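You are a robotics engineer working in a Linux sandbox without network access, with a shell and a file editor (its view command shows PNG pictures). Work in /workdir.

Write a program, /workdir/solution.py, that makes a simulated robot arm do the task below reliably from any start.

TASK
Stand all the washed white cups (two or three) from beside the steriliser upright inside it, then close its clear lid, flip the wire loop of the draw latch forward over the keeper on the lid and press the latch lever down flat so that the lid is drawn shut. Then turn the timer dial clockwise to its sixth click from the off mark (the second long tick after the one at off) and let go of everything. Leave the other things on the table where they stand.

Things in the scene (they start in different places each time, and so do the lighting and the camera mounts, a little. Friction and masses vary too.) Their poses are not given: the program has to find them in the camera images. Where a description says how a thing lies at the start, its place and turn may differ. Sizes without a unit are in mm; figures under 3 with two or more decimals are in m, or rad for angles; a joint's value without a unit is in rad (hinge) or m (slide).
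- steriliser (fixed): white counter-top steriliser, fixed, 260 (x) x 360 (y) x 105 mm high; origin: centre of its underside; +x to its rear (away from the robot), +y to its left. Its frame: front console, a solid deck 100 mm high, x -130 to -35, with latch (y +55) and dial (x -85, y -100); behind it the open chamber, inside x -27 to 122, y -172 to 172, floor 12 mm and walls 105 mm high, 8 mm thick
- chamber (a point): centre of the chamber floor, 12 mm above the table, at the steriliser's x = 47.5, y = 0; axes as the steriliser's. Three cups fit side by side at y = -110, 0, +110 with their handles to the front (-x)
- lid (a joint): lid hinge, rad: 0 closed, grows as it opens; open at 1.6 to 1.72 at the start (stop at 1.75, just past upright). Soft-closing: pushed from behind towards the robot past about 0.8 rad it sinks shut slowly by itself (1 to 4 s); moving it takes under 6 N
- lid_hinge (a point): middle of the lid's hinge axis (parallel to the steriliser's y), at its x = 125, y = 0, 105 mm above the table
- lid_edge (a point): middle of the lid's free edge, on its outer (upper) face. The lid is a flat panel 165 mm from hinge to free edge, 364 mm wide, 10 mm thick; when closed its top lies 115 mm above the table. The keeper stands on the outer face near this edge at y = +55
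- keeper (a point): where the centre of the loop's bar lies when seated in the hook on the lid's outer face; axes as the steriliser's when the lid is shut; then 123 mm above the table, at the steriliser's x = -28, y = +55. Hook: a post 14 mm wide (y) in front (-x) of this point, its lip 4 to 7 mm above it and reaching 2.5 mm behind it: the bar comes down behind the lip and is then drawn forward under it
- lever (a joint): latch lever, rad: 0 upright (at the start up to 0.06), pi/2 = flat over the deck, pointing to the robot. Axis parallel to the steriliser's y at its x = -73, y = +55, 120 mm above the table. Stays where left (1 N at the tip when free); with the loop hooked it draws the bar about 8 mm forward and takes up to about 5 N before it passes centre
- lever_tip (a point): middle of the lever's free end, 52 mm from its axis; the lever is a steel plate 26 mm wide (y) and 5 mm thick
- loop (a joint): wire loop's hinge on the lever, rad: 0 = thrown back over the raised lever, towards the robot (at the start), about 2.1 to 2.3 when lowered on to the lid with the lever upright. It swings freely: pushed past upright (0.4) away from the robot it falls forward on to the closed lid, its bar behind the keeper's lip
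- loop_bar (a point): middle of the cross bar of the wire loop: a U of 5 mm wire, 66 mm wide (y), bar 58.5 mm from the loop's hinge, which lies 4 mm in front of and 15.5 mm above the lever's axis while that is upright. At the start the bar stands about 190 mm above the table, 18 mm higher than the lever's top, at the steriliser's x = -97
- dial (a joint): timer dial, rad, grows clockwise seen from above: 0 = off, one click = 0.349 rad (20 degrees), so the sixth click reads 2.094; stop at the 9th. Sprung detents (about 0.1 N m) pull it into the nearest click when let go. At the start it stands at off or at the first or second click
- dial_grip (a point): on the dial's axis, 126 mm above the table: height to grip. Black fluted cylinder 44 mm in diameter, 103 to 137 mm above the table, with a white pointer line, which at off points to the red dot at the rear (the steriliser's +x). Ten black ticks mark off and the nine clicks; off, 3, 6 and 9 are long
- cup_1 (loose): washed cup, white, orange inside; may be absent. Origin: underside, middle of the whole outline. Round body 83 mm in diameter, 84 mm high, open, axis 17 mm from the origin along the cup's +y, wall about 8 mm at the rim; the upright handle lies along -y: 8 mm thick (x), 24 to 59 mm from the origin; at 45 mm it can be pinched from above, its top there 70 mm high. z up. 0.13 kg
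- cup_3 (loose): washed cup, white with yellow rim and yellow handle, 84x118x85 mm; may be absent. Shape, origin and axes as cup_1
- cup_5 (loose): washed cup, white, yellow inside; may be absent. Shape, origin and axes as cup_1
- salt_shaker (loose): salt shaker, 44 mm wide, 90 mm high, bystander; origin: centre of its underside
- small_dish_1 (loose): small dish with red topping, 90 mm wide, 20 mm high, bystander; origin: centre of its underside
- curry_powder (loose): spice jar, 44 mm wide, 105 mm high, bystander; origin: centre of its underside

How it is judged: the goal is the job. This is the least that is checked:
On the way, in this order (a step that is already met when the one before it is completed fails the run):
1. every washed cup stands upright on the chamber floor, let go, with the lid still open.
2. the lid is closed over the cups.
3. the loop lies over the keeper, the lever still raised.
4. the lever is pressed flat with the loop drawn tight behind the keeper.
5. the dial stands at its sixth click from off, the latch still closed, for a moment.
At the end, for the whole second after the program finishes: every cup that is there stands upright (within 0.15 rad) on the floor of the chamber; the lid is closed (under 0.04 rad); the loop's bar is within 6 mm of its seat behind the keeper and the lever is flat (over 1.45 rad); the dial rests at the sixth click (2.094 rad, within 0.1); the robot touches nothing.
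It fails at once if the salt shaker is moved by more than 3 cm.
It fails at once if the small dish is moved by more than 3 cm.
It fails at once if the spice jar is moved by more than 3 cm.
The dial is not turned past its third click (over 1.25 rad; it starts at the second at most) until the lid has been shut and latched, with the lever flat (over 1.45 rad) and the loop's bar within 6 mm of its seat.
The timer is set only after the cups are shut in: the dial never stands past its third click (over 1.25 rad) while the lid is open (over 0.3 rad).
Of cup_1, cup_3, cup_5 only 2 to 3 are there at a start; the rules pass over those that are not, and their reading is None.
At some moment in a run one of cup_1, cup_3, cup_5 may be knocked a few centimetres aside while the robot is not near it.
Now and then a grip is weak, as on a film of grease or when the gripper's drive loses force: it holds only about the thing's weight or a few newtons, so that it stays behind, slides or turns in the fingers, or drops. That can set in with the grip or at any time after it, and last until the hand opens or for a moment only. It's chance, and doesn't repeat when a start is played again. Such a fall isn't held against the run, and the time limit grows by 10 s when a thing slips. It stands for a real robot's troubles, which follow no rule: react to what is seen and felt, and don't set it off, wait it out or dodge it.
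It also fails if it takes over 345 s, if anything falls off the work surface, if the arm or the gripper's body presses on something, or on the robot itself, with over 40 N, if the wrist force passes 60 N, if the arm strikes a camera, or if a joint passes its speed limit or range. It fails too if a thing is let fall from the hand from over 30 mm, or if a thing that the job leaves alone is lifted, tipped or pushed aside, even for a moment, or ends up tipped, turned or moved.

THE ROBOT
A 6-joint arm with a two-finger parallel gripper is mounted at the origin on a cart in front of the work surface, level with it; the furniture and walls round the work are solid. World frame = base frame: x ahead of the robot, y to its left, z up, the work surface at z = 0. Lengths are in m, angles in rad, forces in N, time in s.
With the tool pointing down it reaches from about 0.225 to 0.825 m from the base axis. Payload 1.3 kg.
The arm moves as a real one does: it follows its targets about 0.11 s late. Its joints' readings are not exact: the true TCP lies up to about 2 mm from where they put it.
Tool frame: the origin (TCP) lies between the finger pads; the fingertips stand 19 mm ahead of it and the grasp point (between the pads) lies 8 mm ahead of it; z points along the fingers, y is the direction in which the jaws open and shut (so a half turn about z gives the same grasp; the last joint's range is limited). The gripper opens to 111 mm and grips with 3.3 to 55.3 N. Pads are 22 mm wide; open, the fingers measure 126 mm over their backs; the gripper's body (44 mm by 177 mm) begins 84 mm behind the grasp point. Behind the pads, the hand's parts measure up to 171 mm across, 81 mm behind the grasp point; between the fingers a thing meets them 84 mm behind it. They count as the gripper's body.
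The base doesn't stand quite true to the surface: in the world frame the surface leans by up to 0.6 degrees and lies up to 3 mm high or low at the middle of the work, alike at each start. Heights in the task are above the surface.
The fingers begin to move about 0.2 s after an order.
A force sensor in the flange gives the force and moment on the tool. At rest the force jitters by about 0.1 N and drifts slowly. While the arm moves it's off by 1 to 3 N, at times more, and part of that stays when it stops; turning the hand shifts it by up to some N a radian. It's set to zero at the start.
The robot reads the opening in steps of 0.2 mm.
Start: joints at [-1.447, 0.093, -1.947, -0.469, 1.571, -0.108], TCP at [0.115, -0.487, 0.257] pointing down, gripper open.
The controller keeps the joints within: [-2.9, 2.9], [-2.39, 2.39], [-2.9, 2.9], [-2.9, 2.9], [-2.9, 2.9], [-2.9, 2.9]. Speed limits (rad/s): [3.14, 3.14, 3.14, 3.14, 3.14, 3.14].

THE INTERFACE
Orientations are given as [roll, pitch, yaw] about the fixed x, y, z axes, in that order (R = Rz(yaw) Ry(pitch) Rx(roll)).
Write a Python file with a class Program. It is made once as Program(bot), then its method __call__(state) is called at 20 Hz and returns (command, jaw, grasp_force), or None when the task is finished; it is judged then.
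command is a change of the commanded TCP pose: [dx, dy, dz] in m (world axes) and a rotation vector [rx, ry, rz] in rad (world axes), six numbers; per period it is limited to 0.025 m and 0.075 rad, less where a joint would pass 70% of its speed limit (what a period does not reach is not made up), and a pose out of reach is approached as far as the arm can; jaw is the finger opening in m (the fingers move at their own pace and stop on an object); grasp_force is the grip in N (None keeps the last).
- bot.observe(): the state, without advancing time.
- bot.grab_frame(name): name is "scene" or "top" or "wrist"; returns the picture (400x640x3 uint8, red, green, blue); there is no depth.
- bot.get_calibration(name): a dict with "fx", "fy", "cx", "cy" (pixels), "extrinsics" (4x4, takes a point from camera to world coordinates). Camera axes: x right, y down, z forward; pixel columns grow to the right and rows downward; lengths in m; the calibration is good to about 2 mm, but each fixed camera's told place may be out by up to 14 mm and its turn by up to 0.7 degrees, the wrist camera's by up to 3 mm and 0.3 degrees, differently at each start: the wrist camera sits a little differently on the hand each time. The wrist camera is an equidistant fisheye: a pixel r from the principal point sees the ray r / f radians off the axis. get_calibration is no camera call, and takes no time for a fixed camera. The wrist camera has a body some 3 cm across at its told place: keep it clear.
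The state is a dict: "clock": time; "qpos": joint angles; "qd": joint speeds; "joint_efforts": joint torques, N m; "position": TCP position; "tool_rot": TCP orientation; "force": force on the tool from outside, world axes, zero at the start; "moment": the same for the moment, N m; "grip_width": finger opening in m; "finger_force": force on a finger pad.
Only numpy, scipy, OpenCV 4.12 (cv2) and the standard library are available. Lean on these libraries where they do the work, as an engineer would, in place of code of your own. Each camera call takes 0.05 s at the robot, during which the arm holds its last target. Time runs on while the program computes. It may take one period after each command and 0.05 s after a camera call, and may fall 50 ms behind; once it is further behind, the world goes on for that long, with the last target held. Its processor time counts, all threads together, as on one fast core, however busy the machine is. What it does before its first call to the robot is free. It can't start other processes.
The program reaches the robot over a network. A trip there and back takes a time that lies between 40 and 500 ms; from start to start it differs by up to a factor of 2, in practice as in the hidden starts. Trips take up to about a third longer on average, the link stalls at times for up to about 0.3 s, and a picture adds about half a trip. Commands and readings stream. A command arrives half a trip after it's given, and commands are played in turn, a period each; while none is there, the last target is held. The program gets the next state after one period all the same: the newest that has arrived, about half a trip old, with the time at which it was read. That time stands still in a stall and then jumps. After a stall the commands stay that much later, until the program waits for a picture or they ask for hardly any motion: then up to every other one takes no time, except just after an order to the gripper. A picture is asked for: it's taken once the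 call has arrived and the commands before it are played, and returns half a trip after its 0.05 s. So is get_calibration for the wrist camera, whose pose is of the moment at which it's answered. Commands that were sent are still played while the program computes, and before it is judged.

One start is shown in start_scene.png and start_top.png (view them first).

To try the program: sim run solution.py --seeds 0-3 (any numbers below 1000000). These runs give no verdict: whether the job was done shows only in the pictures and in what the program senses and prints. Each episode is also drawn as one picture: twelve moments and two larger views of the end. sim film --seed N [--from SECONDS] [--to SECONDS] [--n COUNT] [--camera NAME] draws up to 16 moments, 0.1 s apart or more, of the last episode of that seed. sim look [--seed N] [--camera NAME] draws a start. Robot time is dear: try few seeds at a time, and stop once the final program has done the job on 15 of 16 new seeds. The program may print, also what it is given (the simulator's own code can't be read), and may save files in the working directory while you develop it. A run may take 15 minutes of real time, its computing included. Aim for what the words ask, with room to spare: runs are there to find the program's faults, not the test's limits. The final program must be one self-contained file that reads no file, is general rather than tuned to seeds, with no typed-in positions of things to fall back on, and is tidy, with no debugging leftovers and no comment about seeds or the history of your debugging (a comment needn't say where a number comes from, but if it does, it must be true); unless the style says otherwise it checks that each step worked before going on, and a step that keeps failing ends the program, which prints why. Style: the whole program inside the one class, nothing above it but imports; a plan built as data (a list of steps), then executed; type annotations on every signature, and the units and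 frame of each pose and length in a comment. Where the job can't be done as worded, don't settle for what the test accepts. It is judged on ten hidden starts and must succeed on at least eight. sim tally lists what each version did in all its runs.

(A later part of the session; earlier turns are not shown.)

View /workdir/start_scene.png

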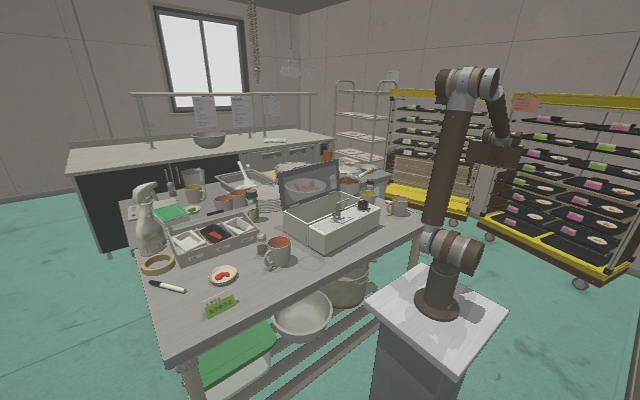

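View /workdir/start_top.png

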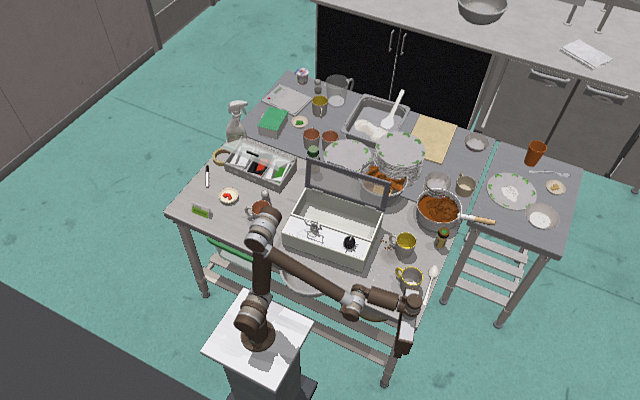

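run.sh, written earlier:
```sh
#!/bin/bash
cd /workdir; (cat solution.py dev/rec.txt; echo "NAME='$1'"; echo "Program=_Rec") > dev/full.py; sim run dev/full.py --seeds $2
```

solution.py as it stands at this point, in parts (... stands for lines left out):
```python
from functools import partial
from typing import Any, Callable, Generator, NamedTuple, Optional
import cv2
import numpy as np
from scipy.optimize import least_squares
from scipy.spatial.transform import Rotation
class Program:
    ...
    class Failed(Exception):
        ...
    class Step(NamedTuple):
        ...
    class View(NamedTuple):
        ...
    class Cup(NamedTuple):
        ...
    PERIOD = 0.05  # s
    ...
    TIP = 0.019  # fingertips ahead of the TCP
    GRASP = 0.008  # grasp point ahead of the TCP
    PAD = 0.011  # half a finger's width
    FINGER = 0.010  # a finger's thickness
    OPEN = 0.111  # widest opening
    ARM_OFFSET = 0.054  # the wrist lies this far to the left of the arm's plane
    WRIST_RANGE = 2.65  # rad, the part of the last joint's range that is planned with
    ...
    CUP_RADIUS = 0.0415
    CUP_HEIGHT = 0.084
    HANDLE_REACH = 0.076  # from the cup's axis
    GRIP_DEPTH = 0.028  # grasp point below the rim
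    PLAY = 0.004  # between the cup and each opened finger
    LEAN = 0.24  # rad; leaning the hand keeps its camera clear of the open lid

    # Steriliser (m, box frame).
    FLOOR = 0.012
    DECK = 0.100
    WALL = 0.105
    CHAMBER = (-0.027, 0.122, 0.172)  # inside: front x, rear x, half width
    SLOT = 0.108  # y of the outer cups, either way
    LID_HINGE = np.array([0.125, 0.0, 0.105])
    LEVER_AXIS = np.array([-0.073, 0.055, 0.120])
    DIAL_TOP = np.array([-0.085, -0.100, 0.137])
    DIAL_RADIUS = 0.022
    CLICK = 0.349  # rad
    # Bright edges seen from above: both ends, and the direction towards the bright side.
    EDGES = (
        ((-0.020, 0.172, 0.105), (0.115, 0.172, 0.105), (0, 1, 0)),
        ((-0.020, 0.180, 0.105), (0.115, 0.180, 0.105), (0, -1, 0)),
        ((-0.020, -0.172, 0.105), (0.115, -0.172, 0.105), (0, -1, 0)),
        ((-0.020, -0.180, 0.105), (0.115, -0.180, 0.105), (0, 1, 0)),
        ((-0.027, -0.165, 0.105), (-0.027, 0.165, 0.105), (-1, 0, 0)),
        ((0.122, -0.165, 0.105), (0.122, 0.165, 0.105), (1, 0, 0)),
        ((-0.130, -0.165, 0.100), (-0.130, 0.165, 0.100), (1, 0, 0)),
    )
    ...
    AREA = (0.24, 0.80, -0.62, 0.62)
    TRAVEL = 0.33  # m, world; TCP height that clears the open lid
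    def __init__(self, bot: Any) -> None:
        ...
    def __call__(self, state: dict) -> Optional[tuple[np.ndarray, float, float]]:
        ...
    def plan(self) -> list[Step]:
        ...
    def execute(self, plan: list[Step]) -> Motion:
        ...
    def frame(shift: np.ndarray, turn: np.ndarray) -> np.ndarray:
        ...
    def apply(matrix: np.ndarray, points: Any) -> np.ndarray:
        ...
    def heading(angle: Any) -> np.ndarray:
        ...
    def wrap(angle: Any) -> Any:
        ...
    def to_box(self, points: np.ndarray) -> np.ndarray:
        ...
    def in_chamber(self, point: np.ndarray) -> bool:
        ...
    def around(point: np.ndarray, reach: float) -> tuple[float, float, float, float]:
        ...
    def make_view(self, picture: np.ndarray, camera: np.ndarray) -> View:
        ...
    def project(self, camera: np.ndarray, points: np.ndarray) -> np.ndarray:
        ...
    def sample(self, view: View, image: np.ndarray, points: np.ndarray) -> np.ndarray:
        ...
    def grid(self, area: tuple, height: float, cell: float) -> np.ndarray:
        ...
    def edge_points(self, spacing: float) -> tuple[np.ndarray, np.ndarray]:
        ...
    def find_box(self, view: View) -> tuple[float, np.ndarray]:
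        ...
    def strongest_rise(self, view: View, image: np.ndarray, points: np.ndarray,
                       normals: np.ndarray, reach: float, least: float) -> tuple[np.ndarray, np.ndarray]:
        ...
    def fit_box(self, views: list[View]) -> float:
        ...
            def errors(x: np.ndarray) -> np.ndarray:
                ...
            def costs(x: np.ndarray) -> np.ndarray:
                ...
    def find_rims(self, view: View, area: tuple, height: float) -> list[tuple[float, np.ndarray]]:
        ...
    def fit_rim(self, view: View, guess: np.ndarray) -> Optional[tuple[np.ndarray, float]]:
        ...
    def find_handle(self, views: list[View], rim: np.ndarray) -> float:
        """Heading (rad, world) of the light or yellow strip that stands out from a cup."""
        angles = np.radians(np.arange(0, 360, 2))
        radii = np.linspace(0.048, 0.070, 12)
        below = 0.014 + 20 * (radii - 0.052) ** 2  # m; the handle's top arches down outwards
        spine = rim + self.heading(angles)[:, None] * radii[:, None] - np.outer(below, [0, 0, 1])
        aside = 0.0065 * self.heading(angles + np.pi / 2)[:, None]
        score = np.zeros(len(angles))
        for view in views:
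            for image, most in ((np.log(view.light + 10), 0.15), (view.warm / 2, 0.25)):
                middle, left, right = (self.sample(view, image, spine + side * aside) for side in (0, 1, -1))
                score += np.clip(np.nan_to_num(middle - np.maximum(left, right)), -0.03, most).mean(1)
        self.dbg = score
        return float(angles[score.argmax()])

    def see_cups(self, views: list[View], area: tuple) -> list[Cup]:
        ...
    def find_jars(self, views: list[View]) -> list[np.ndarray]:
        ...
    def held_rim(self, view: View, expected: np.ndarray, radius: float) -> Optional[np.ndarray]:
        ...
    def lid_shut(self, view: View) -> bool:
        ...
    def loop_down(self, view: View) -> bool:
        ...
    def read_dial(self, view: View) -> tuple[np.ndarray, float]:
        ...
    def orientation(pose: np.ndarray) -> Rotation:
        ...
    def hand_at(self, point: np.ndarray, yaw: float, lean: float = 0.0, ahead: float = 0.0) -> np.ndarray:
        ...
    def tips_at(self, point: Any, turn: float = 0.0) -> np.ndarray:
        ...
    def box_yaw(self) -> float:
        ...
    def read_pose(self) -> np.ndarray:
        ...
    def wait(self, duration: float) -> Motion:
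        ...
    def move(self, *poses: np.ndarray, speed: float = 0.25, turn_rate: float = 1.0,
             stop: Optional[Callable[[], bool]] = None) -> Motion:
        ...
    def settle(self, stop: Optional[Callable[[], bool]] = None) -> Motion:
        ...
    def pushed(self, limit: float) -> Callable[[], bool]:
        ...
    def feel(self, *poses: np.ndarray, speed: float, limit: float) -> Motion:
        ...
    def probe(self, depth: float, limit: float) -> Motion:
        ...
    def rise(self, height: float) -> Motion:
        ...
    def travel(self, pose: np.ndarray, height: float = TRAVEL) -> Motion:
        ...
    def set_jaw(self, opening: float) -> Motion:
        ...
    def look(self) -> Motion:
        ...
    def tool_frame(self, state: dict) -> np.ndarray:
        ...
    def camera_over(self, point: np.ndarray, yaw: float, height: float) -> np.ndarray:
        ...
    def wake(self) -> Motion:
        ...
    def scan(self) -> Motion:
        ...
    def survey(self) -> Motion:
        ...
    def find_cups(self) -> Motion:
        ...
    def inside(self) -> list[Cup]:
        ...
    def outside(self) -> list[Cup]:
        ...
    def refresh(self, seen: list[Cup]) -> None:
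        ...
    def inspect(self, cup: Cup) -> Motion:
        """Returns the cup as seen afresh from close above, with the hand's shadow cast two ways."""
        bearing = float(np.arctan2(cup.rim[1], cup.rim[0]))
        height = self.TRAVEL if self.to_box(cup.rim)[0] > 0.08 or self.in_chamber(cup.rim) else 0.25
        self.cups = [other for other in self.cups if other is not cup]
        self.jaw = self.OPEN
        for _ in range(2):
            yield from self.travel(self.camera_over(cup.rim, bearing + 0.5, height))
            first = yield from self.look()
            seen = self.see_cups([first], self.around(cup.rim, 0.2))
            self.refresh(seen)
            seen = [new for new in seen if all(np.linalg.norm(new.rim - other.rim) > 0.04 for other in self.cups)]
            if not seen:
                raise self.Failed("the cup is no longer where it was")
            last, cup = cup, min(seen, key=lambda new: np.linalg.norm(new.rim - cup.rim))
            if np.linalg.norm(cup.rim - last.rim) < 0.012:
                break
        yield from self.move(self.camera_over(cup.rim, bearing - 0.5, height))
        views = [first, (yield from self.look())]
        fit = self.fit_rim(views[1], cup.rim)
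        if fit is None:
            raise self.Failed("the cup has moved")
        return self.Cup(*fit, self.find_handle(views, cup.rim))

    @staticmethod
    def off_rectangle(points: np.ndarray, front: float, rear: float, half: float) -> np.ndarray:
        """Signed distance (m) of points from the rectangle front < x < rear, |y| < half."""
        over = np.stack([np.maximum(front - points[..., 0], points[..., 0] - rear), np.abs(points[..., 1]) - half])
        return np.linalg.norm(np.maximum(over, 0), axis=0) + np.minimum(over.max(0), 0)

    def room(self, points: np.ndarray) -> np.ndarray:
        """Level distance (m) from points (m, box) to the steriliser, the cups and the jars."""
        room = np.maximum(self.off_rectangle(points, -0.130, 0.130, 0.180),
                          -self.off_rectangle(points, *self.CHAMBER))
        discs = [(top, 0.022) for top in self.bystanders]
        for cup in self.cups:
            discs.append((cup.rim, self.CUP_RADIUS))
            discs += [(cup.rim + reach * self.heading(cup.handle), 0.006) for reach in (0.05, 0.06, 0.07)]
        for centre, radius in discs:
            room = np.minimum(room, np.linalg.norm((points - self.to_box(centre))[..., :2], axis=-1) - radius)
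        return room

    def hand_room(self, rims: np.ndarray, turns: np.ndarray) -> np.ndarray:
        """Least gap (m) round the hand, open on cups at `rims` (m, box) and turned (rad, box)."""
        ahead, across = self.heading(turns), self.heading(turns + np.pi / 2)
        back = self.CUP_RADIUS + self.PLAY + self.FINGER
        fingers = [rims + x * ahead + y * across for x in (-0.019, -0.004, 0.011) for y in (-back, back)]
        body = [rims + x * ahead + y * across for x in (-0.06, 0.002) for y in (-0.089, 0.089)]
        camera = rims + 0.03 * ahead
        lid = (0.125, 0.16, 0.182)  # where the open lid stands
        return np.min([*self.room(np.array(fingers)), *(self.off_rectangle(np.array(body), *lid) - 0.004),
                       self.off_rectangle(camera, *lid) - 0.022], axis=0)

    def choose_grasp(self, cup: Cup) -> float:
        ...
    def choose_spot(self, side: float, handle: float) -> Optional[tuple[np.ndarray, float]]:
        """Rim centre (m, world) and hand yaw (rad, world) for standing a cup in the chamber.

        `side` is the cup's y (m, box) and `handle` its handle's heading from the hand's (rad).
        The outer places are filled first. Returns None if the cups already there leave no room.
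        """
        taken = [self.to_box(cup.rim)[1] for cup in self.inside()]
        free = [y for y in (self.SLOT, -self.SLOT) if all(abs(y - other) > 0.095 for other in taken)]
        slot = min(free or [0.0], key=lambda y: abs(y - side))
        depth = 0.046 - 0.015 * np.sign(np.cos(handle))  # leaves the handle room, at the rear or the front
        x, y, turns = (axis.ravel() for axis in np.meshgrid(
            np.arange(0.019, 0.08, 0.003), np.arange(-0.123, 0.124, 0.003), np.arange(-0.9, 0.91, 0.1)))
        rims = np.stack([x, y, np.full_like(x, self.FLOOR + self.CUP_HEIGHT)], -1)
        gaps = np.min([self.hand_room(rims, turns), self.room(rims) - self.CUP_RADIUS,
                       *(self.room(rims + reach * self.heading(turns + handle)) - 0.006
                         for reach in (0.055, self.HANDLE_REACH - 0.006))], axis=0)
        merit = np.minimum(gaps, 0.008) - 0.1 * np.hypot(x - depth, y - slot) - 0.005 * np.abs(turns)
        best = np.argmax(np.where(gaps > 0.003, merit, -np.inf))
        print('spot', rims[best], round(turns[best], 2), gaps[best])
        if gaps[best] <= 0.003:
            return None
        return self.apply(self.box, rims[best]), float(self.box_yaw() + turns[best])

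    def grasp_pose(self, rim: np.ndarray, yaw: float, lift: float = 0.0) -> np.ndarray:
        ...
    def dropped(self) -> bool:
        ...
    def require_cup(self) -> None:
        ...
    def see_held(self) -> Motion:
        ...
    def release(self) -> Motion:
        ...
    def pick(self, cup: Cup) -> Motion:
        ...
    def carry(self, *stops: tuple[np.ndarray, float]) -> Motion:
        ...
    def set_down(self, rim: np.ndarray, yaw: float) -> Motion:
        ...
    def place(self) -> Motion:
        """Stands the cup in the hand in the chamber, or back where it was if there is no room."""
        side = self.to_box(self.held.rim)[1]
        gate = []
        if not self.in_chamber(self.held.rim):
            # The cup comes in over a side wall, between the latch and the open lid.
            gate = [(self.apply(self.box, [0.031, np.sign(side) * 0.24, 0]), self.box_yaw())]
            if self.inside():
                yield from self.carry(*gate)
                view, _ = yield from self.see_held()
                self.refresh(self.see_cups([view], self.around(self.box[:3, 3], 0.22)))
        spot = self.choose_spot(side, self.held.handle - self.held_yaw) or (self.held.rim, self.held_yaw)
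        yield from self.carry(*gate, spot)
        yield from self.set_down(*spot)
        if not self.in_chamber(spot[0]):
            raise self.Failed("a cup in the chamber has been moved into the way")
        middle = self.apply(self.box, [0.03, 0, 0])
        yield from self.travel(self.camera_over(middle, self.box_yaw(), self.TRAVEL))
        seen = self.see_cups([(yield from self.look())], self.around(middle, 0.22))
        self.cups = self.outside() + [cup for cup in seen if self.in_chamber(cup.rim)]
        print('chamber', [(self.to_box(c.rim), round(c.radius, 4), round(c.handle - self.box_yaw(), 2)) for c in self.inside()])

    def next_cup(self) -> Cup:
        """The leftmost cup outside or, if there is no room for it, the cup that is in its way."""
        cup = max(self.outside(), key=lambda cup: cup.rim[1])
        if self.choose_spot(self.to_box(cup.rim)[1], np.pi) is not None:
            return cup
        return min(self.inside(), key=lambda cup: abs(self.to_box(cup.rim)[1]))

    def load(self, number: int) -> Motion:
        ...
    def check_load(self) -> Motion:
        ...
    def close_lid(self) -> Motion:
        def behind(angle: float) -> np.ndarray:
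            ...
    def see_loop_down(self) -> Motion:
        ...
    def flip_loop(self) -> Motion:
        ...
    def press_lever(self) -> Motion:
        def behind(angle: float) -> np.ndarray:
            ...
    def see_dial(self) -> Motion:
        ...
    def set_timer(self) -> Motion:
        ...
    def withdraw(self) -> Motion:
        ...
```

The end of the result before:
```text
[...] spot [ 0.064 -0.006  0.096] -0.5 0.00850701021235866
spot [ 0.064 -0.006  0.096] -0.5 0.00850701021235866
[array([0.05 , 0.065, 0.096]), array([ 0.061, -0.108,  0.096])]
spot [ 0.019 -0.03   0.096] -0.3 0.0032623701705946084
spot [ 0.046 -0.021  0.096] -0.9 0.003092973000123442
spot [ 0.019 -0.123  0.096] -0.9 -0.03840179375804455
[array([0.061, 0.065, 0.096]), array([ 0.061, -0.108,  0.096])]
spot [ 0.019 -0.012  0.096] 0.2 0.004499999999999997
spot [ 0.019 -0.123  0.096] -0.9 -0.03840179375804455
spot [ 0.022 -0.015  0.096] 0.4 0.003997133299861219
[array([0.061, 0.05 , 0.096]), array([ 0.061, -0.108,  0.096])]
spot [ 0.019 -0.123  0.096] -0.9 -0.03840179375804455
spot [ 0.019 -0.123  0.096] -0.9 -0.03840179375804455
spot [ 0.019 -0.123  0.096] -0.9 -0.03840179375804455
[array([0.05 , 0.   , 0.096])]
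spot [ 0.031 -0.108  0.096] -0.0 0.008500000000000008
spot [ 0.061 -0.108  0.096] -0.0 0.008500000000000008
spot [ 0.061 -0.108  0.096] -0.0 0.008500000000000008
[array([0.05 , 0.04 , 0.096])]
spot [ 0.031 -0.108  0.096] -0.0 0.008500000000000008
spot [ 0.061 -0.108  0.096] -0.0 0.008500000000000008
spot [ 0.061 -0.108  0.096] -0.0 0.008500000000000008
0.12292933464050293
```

```bash
cd /workdir; python3 - <<'E'
s=open('solution.py').read()
def rep(a,b):
    global s
    assert a in s, a
    s=s.replace(a,b)
rep('''        body = [rims + x * ahead + y * across for x in (-0.06, 0.002) for y in (-0.089, 0.089)]
        camera = rims + 0.03 * ahead
        lid = (0.125, 0.16, 0.182)  # where the open lid stands
        return np.min([*self.room(np.array(fingers)), *(self.off_rectangle(np.array(body), *lid) - 0.004),
                       self.off_rectangle(camera, *lid) - 0.022], axis=0)
''','''        body = np.array([rims + x * ahead + y * across for x in (-0.05, 0.004) for y in (-0.089, 0, 0.089)])
        camera = rims + 0.03 * ahead
        return np.min([*self.room(np.array(fingers)), *self.off_rectangle(body, *self.OPEN_LID),
                       *self.off_rectangle(body, *self.FITTINGS),
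                       self.off_rectangle(camera, *self.OPEN_LID) - 0.02], axis=0)
''')
rep('''    CHAMBER = (-0.027, 0.122, 0.172)  # inside: front x, rear x, half width
''','''    # Footprints: front x, rear x, half width.
    CASE = (-0.130, 0.130, 0.180)
    CHAMBER = (-0.027, 0.122, 0.172)
    OPEN_LID = (0.122, 0.160, 0.182)
    FITTINGS = (-0.107, -0.063, 0.122)  # latch and dial
''')
rep('''        room = np.maximum(self.off_rectangle(points, -0.130, 0.130, 0.180),
                          -self.off_rectangle(points, *self.CHAMBER))
''','''        room = self.off_walls(points)
''')
rep('''    def room(self''','''    def off_walls(self, points: np.ndarray) -> np.ndarray:
        """Signed level distance (m) of points (m, box) from the steriliser's walls and console."""
        return np.maximum(self.off_rectangle(points, *self.CASE), -self.off_rectangle(points, *self.CHAMBER))

    def room(self''')
rep('''        self.dbg = score
''','''        score[self.off_walls(self.to_box(spine)).min(1) < 0] = -np.inf
''')
rep('''        if self.choose_spot(self.to_box(cup.rim)[1], np.pi) is not None:
            return cup
''','''        if not self.inside() or all(self.choose_spot(0.0, handle) for handle in (-0.5, 0.5, 2.6, -2.6)):
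            return cup
''')
rep('''        spot = self.choose_spot(side, self.held.handle - self.held_yaw) or (self.held.rim, self.held_yaw)
        yield from self.carry(*gate, spot)
        yield from self.set_down(*spot)
        if not self.in_chamber(spot[0]):
            raise self.Failed("a cup in the chamber has been moved into the way")
''','''        cup, handle = self.held, self.held.handle - self.held_yaw
        rim, yaw = self.choose_spot(side, handle) or (cup.rim, self.held_yaw)
        print('spot', self.to_box(rim), round(yaw - self.box_yaw(), 2))
        yield from self.carry(*gate, (rim, yaw))
        yield from self.set_down(rim, yaw)
        self.cups.append(self.Cup(rim, cup.radius, yaw + handle))
        if not self.in_chamber(rim):
            raise self.Failed("a cup in the chamber has been moved into the way")
''')
rep('''        self.cups = self.outside() + [cup for cup in seen if self.in_chamber(cup.rim)]
''','''        self.refresh(seen)
        self.cups = self.outside() + [cup for cup in self.inside() if any(new.rim is cup.rim for new in seen)]
''')
rep("        print('spot', rims[best], round(turns[best], 2), gaps[best])\n","")
open('solution.py','w').write(s)
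E
dev/run.sh b 2-7
```

```text
seed 2: ran (118.69 s, 1.71 s of it while the program computed)
  peaks (forces smoothed over 0.04 s; joint_speed as a share of its limit): {'wrist_N': 22.41, 'joint_speed': 0.45}
  printed:
    survey [ 0.5436  0.0513 -0.0044] -0.12146181155430695 [Cup(rim=array([ 0.6055, -0.3652,  0.0804]), radius=0.03897394437220446, handle=1.4660765716752369), Cup(rim=array([0.3884, 0.36  , 0.0782]), radius=0.04328351565872557, handle=1.53588974175501)] [array([ 0.658 , -0.448 ,  0.1006]), array([0.568 , 0.388 , 0.0826]), array([ 0.664 , -0.468 ,  0.0826])]
    grasp Cup(rim=array([0.3898, 0.3595, 0.0782]), radius=0.042740453390394506, handle=1.5009831567151235) offset 0.0 gap 0.0912254327797963
    hold [0.0007 0.0007 0.0024] 0.080396 19.8
    spot [0.031 0.108 0.096] -0.0
    hold [-0.0026  0.0013  0.0031] 0.080396 19.9
    touch 0.005
    chamber [(array([0.0134, 0.1109, 0.096 ]), 0.0431, -0.0)]
    grasp Cup(rim=array([ 0.6057, -0.3647,  0.0804]), radius=0.039712673024573014, handle=1.5009831567151235) offset 0.0 gap 0.046475471293000066
    hold [ 0.     -0.0007  0.0007] 0.080598 20.0
    hold [ 0.0003 -0.0004 -0.0007] 0.080598 20.0
    spot [ 0.061 -0.108  0.096] -0.0
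    hold [0.0006 0.0003 0.    ] 0.080598 20.0
    touch 0.0011
    chamber [(array([0.0131, 0.121 , 0.096 ]), 0.0431, -0.0), (array([ 0.061 , -0.1115,  0.096 ]), 0.0399, 3.14)]
    lid (np.float64(1.0), np.float64(0.0), np.float32(0.48553813))
    lid (np.float64(1.0), np.float64(0.0), np.float32(0.48554587))
    loop [np.float32(0.8038698), np.float32(0.5861737)]
    lever True 0.12605685191579494
    loop [np.float32(0.72803366), np.float32(0.6625113)]
    dial [-0.0841 -0.1001  0.137 ] 1.9986429829754795
    dial [-0.0842 -0.1004  0.137 ] 5.979943598217549
    Done after 117 s.
    tag 23705
seed 3: ran (146.23 s, 2.71 s of it while the program computed)
  peaks (forces smoothed over 0.04 s; joint_speed as a share of its limit): {'wrist_N': 18.56, 'joint_speed': 0.36}
  printed:
    survey [ 0.5392 -0.0174 -0.0036] 0.02583858620370284 [Cup(rim=array([ 0.4884, -0.3119,  0.0797]), radius=0.04049595531517416, handle=2.827433388230814), Cup(rim=array([ 0.5962, -0.3447,  0.0802]), radius=0.04238532496363149, handle=1.5707963267948966), Cup(rim=array([0.3933, 0.2648, 0.0801]), radius=0.04056038879544067, handle=1.3962634015954636)] [array([ 0.666 , -0.446 ,  0.1014]), array([0.558 , 0.402 , 0.0834]), array([0.658 , 0.272 , 0.0834])]
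    grasp Cup(rim=array([0.3949, 0.267 , 0.0801]), radius=0.040549062073809344, handle=1.3264502315156905) offset 0.0 gap 0.07504542761323502
    hold [0.0015 0.0006 0.0018] 0.080598 20.0
    spot [0.031 0.108 0.096] -0.0
    hold [ 0.0006 -0.0008  0.0012] 0.080598 20.0
    touch -0.0013
    chamber [(array([0.0312, 0.11  , 0.096 ]), 0.0409, -0.0)]
    grasp Cup(rim=array([ 0.4738, -0.2684,  0.0797]), radius=0.04051314835819576, handle=2.3387411976724017) offset -0.09999999999999998 gap 0.020569632347184674
    hold [ 0.0002 -0.0011  0.0014] 0.080396 19.9
    hold [ 0.001  -0.0002  0.0004] 0.080396 19.9
    spot [ 0.061 -0.108  0.096] -0.0
    hold [ 0.0007 -0.0002  0.0009] 0.080396 19.9
    touch -0.0006
    chamber [(array([0.0311, 0.1102, 0.096 ]), 0.0409, -0.0), (array([ 0.0611, -0.1083,  0.096 ]), 0.0408, 3.24)]
    grasp Cup(rim=array([ 0.5967, -0.3458,  0.0802]), radius=0.04233781285820985, handle=1.53588974175501) offset 0.0 gap 0.06641543150294443
    hold [-0.0004  0.0019 -0.0057] 0.0808 11.5
    hold [-0.0021 -0.0009 -0.0074] 0.0808 11.5
    spot [0.061 0.    0.096] -0.0
    hold [-0.0025 -0.0001 -0.0081] 0.0808 20.0
    touch 0.0014
    chamber [(array([0.0312, 0.1107, 0.096 ]), 0.0409, -0.0), (array([ 0.0614, -0.1081,  0.096 ]), 0.0408, 3.24), (array([0.0658, 0.0012, 0.096 ]), 0.0425, 3.14)]
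    lid (np.float64(1.0), np.float64(-0.000499999999999966), np.float32(0.54708683))
    lid (np.float64(1.0), np.float64(-0.000499999999999966), np.float32(0.5469229))
    loop [np.float32(0.38619158), np.float32(0.48143098)]
    lever True 0.12480285871350826
    loop [np.float32(0.48040056), np.float32(0.6518632)]
    dial [-0.0838 -0.1005  0.137 ] 2.0073029881619626
    dial [-0.0839 -0.1006  0.137 ] 5.962952347636827
    Done after 145 s.
    tag 81131
seed 4: ran (119.68 s, 1.73 s of it while the program computed)
  peaks (forces smoothed over 0.04 s; joint_speed as a share of its limit): {'wrist_N': 18.44, 'joint_speed': 0.4}
  printed:
    survey [ 0.5528 -0.0204 -0.0057] 0.038191140763545614 [Cup(rim=array([ 0.545 , -0.3076,  0.0779]), radius=0.03905856969238455, handle=2.059488517353309), Cup(rim=array([ 0.3594, -0.2679,  0.0776]), radius=0.040590191262858774, handle=2.2689280275926285)] [array([ 0.7   , -0.466 ,  0.0993]), array([0.564 , 0.39  , 0.0813]), array([0.644 , 0.334 , 0.0813])]
    grasp Cup(rim=array([ 0.3605, -0.269 ,  0.0776]), radius=0.04050787771034473, handle=2.199114857512855) offset 0.0 gap 0.03845010469094461
    hold [ 0.0003 -0.0011  0.0011] 0.080396 20.0
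    spot [ 0.061 -0.108  0.096] -0.0
    hold [ 0.0003 -0.0005  0.001 ] 0.080396 20.0
    touch -0.0012
    chamber [(array([ 0.0608, -0.1088,  0.096 ]), 0.041, 3.14)]
    grasp Cup(rim=array([ 0.5431, -0.3092,  0.0779]), radius=0.03991516017458161, handle=1.9896753472735358) offset 0.0 gap 0.06985968314140811
    hold [ 0.0002 -0.0012  0.0009] 0.080396 20.0
    hold [ 0.0009  0.0001 -0.0007] 0.080396 20.0
    spot [0.061 0.108 0.096] -0.0
    hold [ 0.0005 -0.0007 -0.0001] 0.080396 20.0
    touch -0.0002
    chamber [(array([ 0.0608, -0.1093,  0.096 ]), 0.041, 3.14), (array([0.0609, 0.1083, 0.096 ]), 0.0405, 3.14)]
    lid (np.float64(0.9714285714285714), np.float64(0.002249999999999973), np.float32(0.5346896))
    lid (np.float64(1.0), np.float64(0.0020000000000000373), np.float32(0.53476095))
    loop [np.float32(0.5426568), np.float32(0.575385)]
    lever True 0.12639812010525547
    loop [np.float32(0.5559273), np.float32(0.6264319)]
    dial [-0.086  -0.1003  0.137 ] 1.0183232565374076
    dial [-0.0861 -0.1005  0.137 ] 5.996138546848649
    Done after 118 s.
    tag 22312
seed 5: ran (147.41 s, 2.62 s of it while the program computed)
  peaks (forces smoothed over 0.04 s; joint_speed as a share of its limit): {'wrist_N': 25.42, 'joint_speed': 0.53}
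  printed:
    survey [ 0.5497  0.0319 -0.0057] -0.06233537858907713 [Cup(rim=array([ 0.5227, -0.2626,  0.0784]), radius=0.03879312346781607, handle=1.2566370614359172), Cup(rim=array([0.4499, 0.365 , 0.0775]), radius=0.039854188282705864, handle=1.6406094968746698), Cup(rim=array([ 0.4045, -0.3717,  0.0779]), radius=0.042669148606266055, handle=1.117010721276371)] [array([ 0.682 , -0.434 ,  0.0993]), array([0.554 , 0.408 , 0.0813]), array([0.644 , 0.334 , 0.0813])]
    grasp Cup(rim=array([0.4522, 0.3643, 0.0775]), radius=0.04055878927187212, handle=1.6755160819145565) offset 0.0 gap 0.03289174375594932
    hold [0.0008 0.0008 0.0021] 0.080598 19.8
    spot [0.031 0.108 0.096] -0.0
    hold [ 0.     -0.0009  0.0024] 0.080598 19.9
    touch 0.0027
    chamber [(array([0.0234, 0.1104, 0.096 ]), 0.0412, -0.0)]
    grasp Cup(rim=array([ 0.5238, -0.264 ,  0.0784]), radius=0.03975808924683316, handle=1.2566370614359172) offset 0.0 gap 0.05636204706619679
    hold [ 0.0003 -0.0005  0.0023] 0.080598 20.0
    hold [ 0.0002 -0.0001  0.0005] 0.080598 20.0
    spot [ 0.061 -0.108  0.096] -0.0
    hold [ 0.0001 -0.0002  0.0008] 0.080598 20.0
    touch 0.0005
    chamber [(array([0.0432, 0.0735, 0.096 ]), 0.0412, -0.0), (array([ 0.0615, -0.109 ,  0.096 ]), 0.0405, 3.14)]
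    grasp Cup(rim=array([ 0.4051, -0.3724,  0.0779]), radius=0.04238802707534078, handle=1.117010721276371) offset 0.0 gap 0.19657187246937108
    hold [-0.     -0.0006  0.0026] 0.080598 20.0
    hold [0.0011 0.0007 0.0013] 0.080598 20.0
    spot [ 0.052 -0.012  0.096] -0.7
    hold [ 0.0003 -0.0011  0.0023] 0.080598 20.0
    touch 0.0009
    chamber [(array([0.0418, 0.0757, 0.096 ]), 0.0412, -0.0), (array([ 0.0614, -0.1084,  0.096 ]), 0.0405, 3.14), (array([ 0.0518, -0.011 ,  0.096 ]), 0.0428, 2.44)]
    lid (np.float64(1.0), np.float64(-0.001250000000000012), np.float32(0.53503513))
    lid (np.float64(1.0), np.float64(-0.000999999999999987), np.float32(0.5396482))
    loop [np.float32(0.6182482), np.float32(0.65791386)]
    lever True 0.12713471645587987
    loop [np.float32(0.55550885), np.float32(0.69781536)]
    dial [-0.084  -0.0998  0.137 ] 1.0392045195456843
    dial [-0.0841 -0.1001  0.137 ] 5.950169790944511
    Done after 146 s.
    tag 50040
seed 6: ran (157.63 s, 3.05 s of it while the program computed)
  peaks (forces smoothed over 0.04 s; joint_speed as a share of its limit): {'wrist_N': 19.14, 'joint_speed': 0.36}
  printed:
    survey [ 0.5201  0.0388 -0.0033] -0.034719241657553114 [Cup(rim=array([ 0.5596, -0.3156,  0.0809]), radius=0.03810427686275547, handle=1.3962634015954636), Cup(rim=array([0.4179, 0.3047, 0.0799]), radius=0.042952425044482684, handle=1.6755160819145565), Cup(rim=array([ 0.3706, -0.3549,  0.0791]), radius=0.040010769112398537, handle=1.6406094968746698)] [array([ 0.66  , -0.446 ,  0.1017]), array([0.58  , 0.404 , 0.0837]), array([0.656 , 0.274 , 0.0837])]
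    grasp Cup(rim=array([0.4197, 0.3047, 0.0799]), radius=0.04277258618477525, handle=1.6755160819145565) offset 0.0 gap 0.06391484730172522
    hold [0.0012 0.0004 0.0029] 0.080598 20.0
    spot [0.031 0.108 0.096] -0.0
    hold [ 0.0001 -0.0009  0.0022] 0.080598 20.0
    touch -0.0006
    chamber [(array([0.0308, 0.111 , 0.096 ]), 0.0431, 0.0)]
    grasp Cup(rim=array([ 0.5739, -0.2539,  0.081 ]), radius=0.03958588828090302, handle=1.3962634015954636) offset 0.0 gap 0.07147594690490994
    hold [-0.0005 -0.0005  0.0014] 0.080598 19.9
    hold [ 0.0004 -0.0007 -0.0007] 0.080598 19.9
    spot [ 0.061 -0.108  0.096] -0.0
    hold [ 0.0009 -0.0005  0.0012] 0.080598 19.9
    touch 0.0014
    chamber [(array([0.0312, 0.1118, 0.096 ]), 0.0431, 0.0), (array([ 0.0606, -0.1088,  0.096 ]), 0.0403, 3.14)]
    grasp Cup(rim=array([ 0.3727, -0.3549,  0.0791]), radius=0.04067910182898139, handle=1.6406094968746698) offset 0.0 gap 0.19373569215686232
    hold [-0.0005 -0.0011  0.0025] 0.080396 20.0
    hold [ 0.0008 -0.0006  0.0015] 0.080396 20.0
    spot [0.061 0.    0.096] -0.0
    hold [ 0.0007 -0.0012  0.0013] 0.080396 20.0
    touch -0.0015
    chamber [(array([0.031 , 0.1114, 0.096 ]), 0.0431, 0.0), (array([ 0.0608, -0.109 ,  0.096 ]), 0.0403, 3.14), (array([0.0617, 0.0003, 0.096 ]), 0.0413, 3.14)]
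    lid (np.float64(1.0), np.float64(-0.0017499999999999823), np.float32(0.5416486))
    lid (np.float64(1.0), np.float64(-0.0014999999999999684), np.float32(0.5422694))
    loop [np.float32(0.6164859), np.float32(0.6479697)]
    lever True 0.12523220821140132
    loop [np.float32(0.6036309), np.float32(0.7815936)]
    dial [-0.0837 -0.1005  0.137 ] 2.0026039355380347
    dial [-0.0839 -0.1007  0.137 ] 5.95046121119266
    Done after 156 s.
    tag 07016
seed 7: ran (152.98 s, 2.8 s of it while the program computed)
  peaks (forces smoothed over 0.04 s; joint_speed as a share of its limit): {'wrist_N': 18.46, 'joint_speed': 0.36}
  printed:
    survey [ 0.525  -0.0112 -0.004 ] 0.012153007420789435 [Cup(rim=array([ 0.5553, -0.353 ,  0.0795]), radius=0.04236788296126399, handle=1.0821041362364843), Cup(rim=array([0.4081, 0.3146, 0.0798]), radius=0.04002902064955534, handle=1.4660765716752369), Cup(rim=array([ 0.3848, -0.3684,  0.0785]), radius=0.03962259716435054, handle=1.8849555921538759)] [array([ 0.638, -0.458,  0.101]), array([0.572, 0.418, 0.083]), array([0.63 , 0.362, 0.083])]
    grasp Cup(rim=array([0.4097, 0.316 , 0.0798]), radius=0.040271529960472466, handle=1.3962634015954636) offset 0.0 gap 0.11977014096278904
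    hold [0.0006 0.0009 0.0023] 0.080598 20.0
    spot [0.031 0.108 0.096] -0.0
    hold [ 0.0004 -0.      0.0013] 0.080598 20.0
    touch -0.0009
    chamber [(array([0.0308, 0.1093, 0.096 ]), 0.041, -0.0)]
    grasp Cup(rim=array([ 0.5056, -0.3784,  0.0792]), radius=0.04225310725171939, handle=1.1519173063162575) offset 0.0 gap 0.024496789170306975
    hold [ 0.0001 -0.0009  0.0015] 0.080598 20.0
    hold [0.0009 0.0006 0.0007] 0.080598 20.0
    spot [ 0.061 -0.108  0.096] -0.0
    hold [ 0.0007 -0.      0.001 ] 0.080598 20.0
    touch -0.0
    chamber [(array([0.0308, 0.1095, 0.096 ]), 0.041, -0.0), (array([ 0.0604, -0.1096,  0.096 ]), 0.0427, 3.14)]
    grasp Cup(rim=array([ 0.3864, -0.3687,  0.0785]), radius=0.04062331711732833, handle=1.8500490071139892) offset 0.0 gap 0.14270633606901328
    hold [ 0.0007 -0.0015  0.0023] 0.080396 20.0
    hold [0.001  0.0007 0.0016] 0.080396 20.0
    spot [0.061 0.    0.096] -0.0
    hold [0.001  0.0002 0.0004] 0.080396 20.0
    touch -0.0023
    chamber [(array([0.031 , 0.1095, 0.096 ]), 0.041, -0.0), (array([ 0.0603, -0.1096,  0.096 ]), 0.0427, 3.14), (array([ 0.061 , -0.0009,  0.096 ]), 0.0411, 3.14)]
    lid (np.float64(1.0), np.float64(-0.000999999999999996), np.float32(0.45083332))
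    lid (np.float64(1.0), np.float64(-0.000749999999999983), np.float32(0.45726797))
    loop [np.float32(0.5604843), np.float32(0.43988642)]
    lever True 0.1254285216583794
    loop [np.float32(0.44885537), np.float32(0.5068915)]
    dial [-0.0836 -0.0995  0.137 ] 1.9858481118004276
    dial [-0.0836 -0.0995  0.137 ] 5.961696367110399
    Done after 152 s.
    tag 67011
seed 2 drawn, picture: /workdir/pics/film_12_2.png
seed 3 drawn, picture: /workdir/pics/film_12_3.png
seed 4 drawn, picture: /workdir/pics/film_12_4.png
seed 5 drawn, picture: /workdir/pics/film_12_5.png
seed 6 drawn, picture: /workdir/pics/film_12_6.png
seed 7 drawn, picture: /workdir/pics/film_12_7.png
6 run
```

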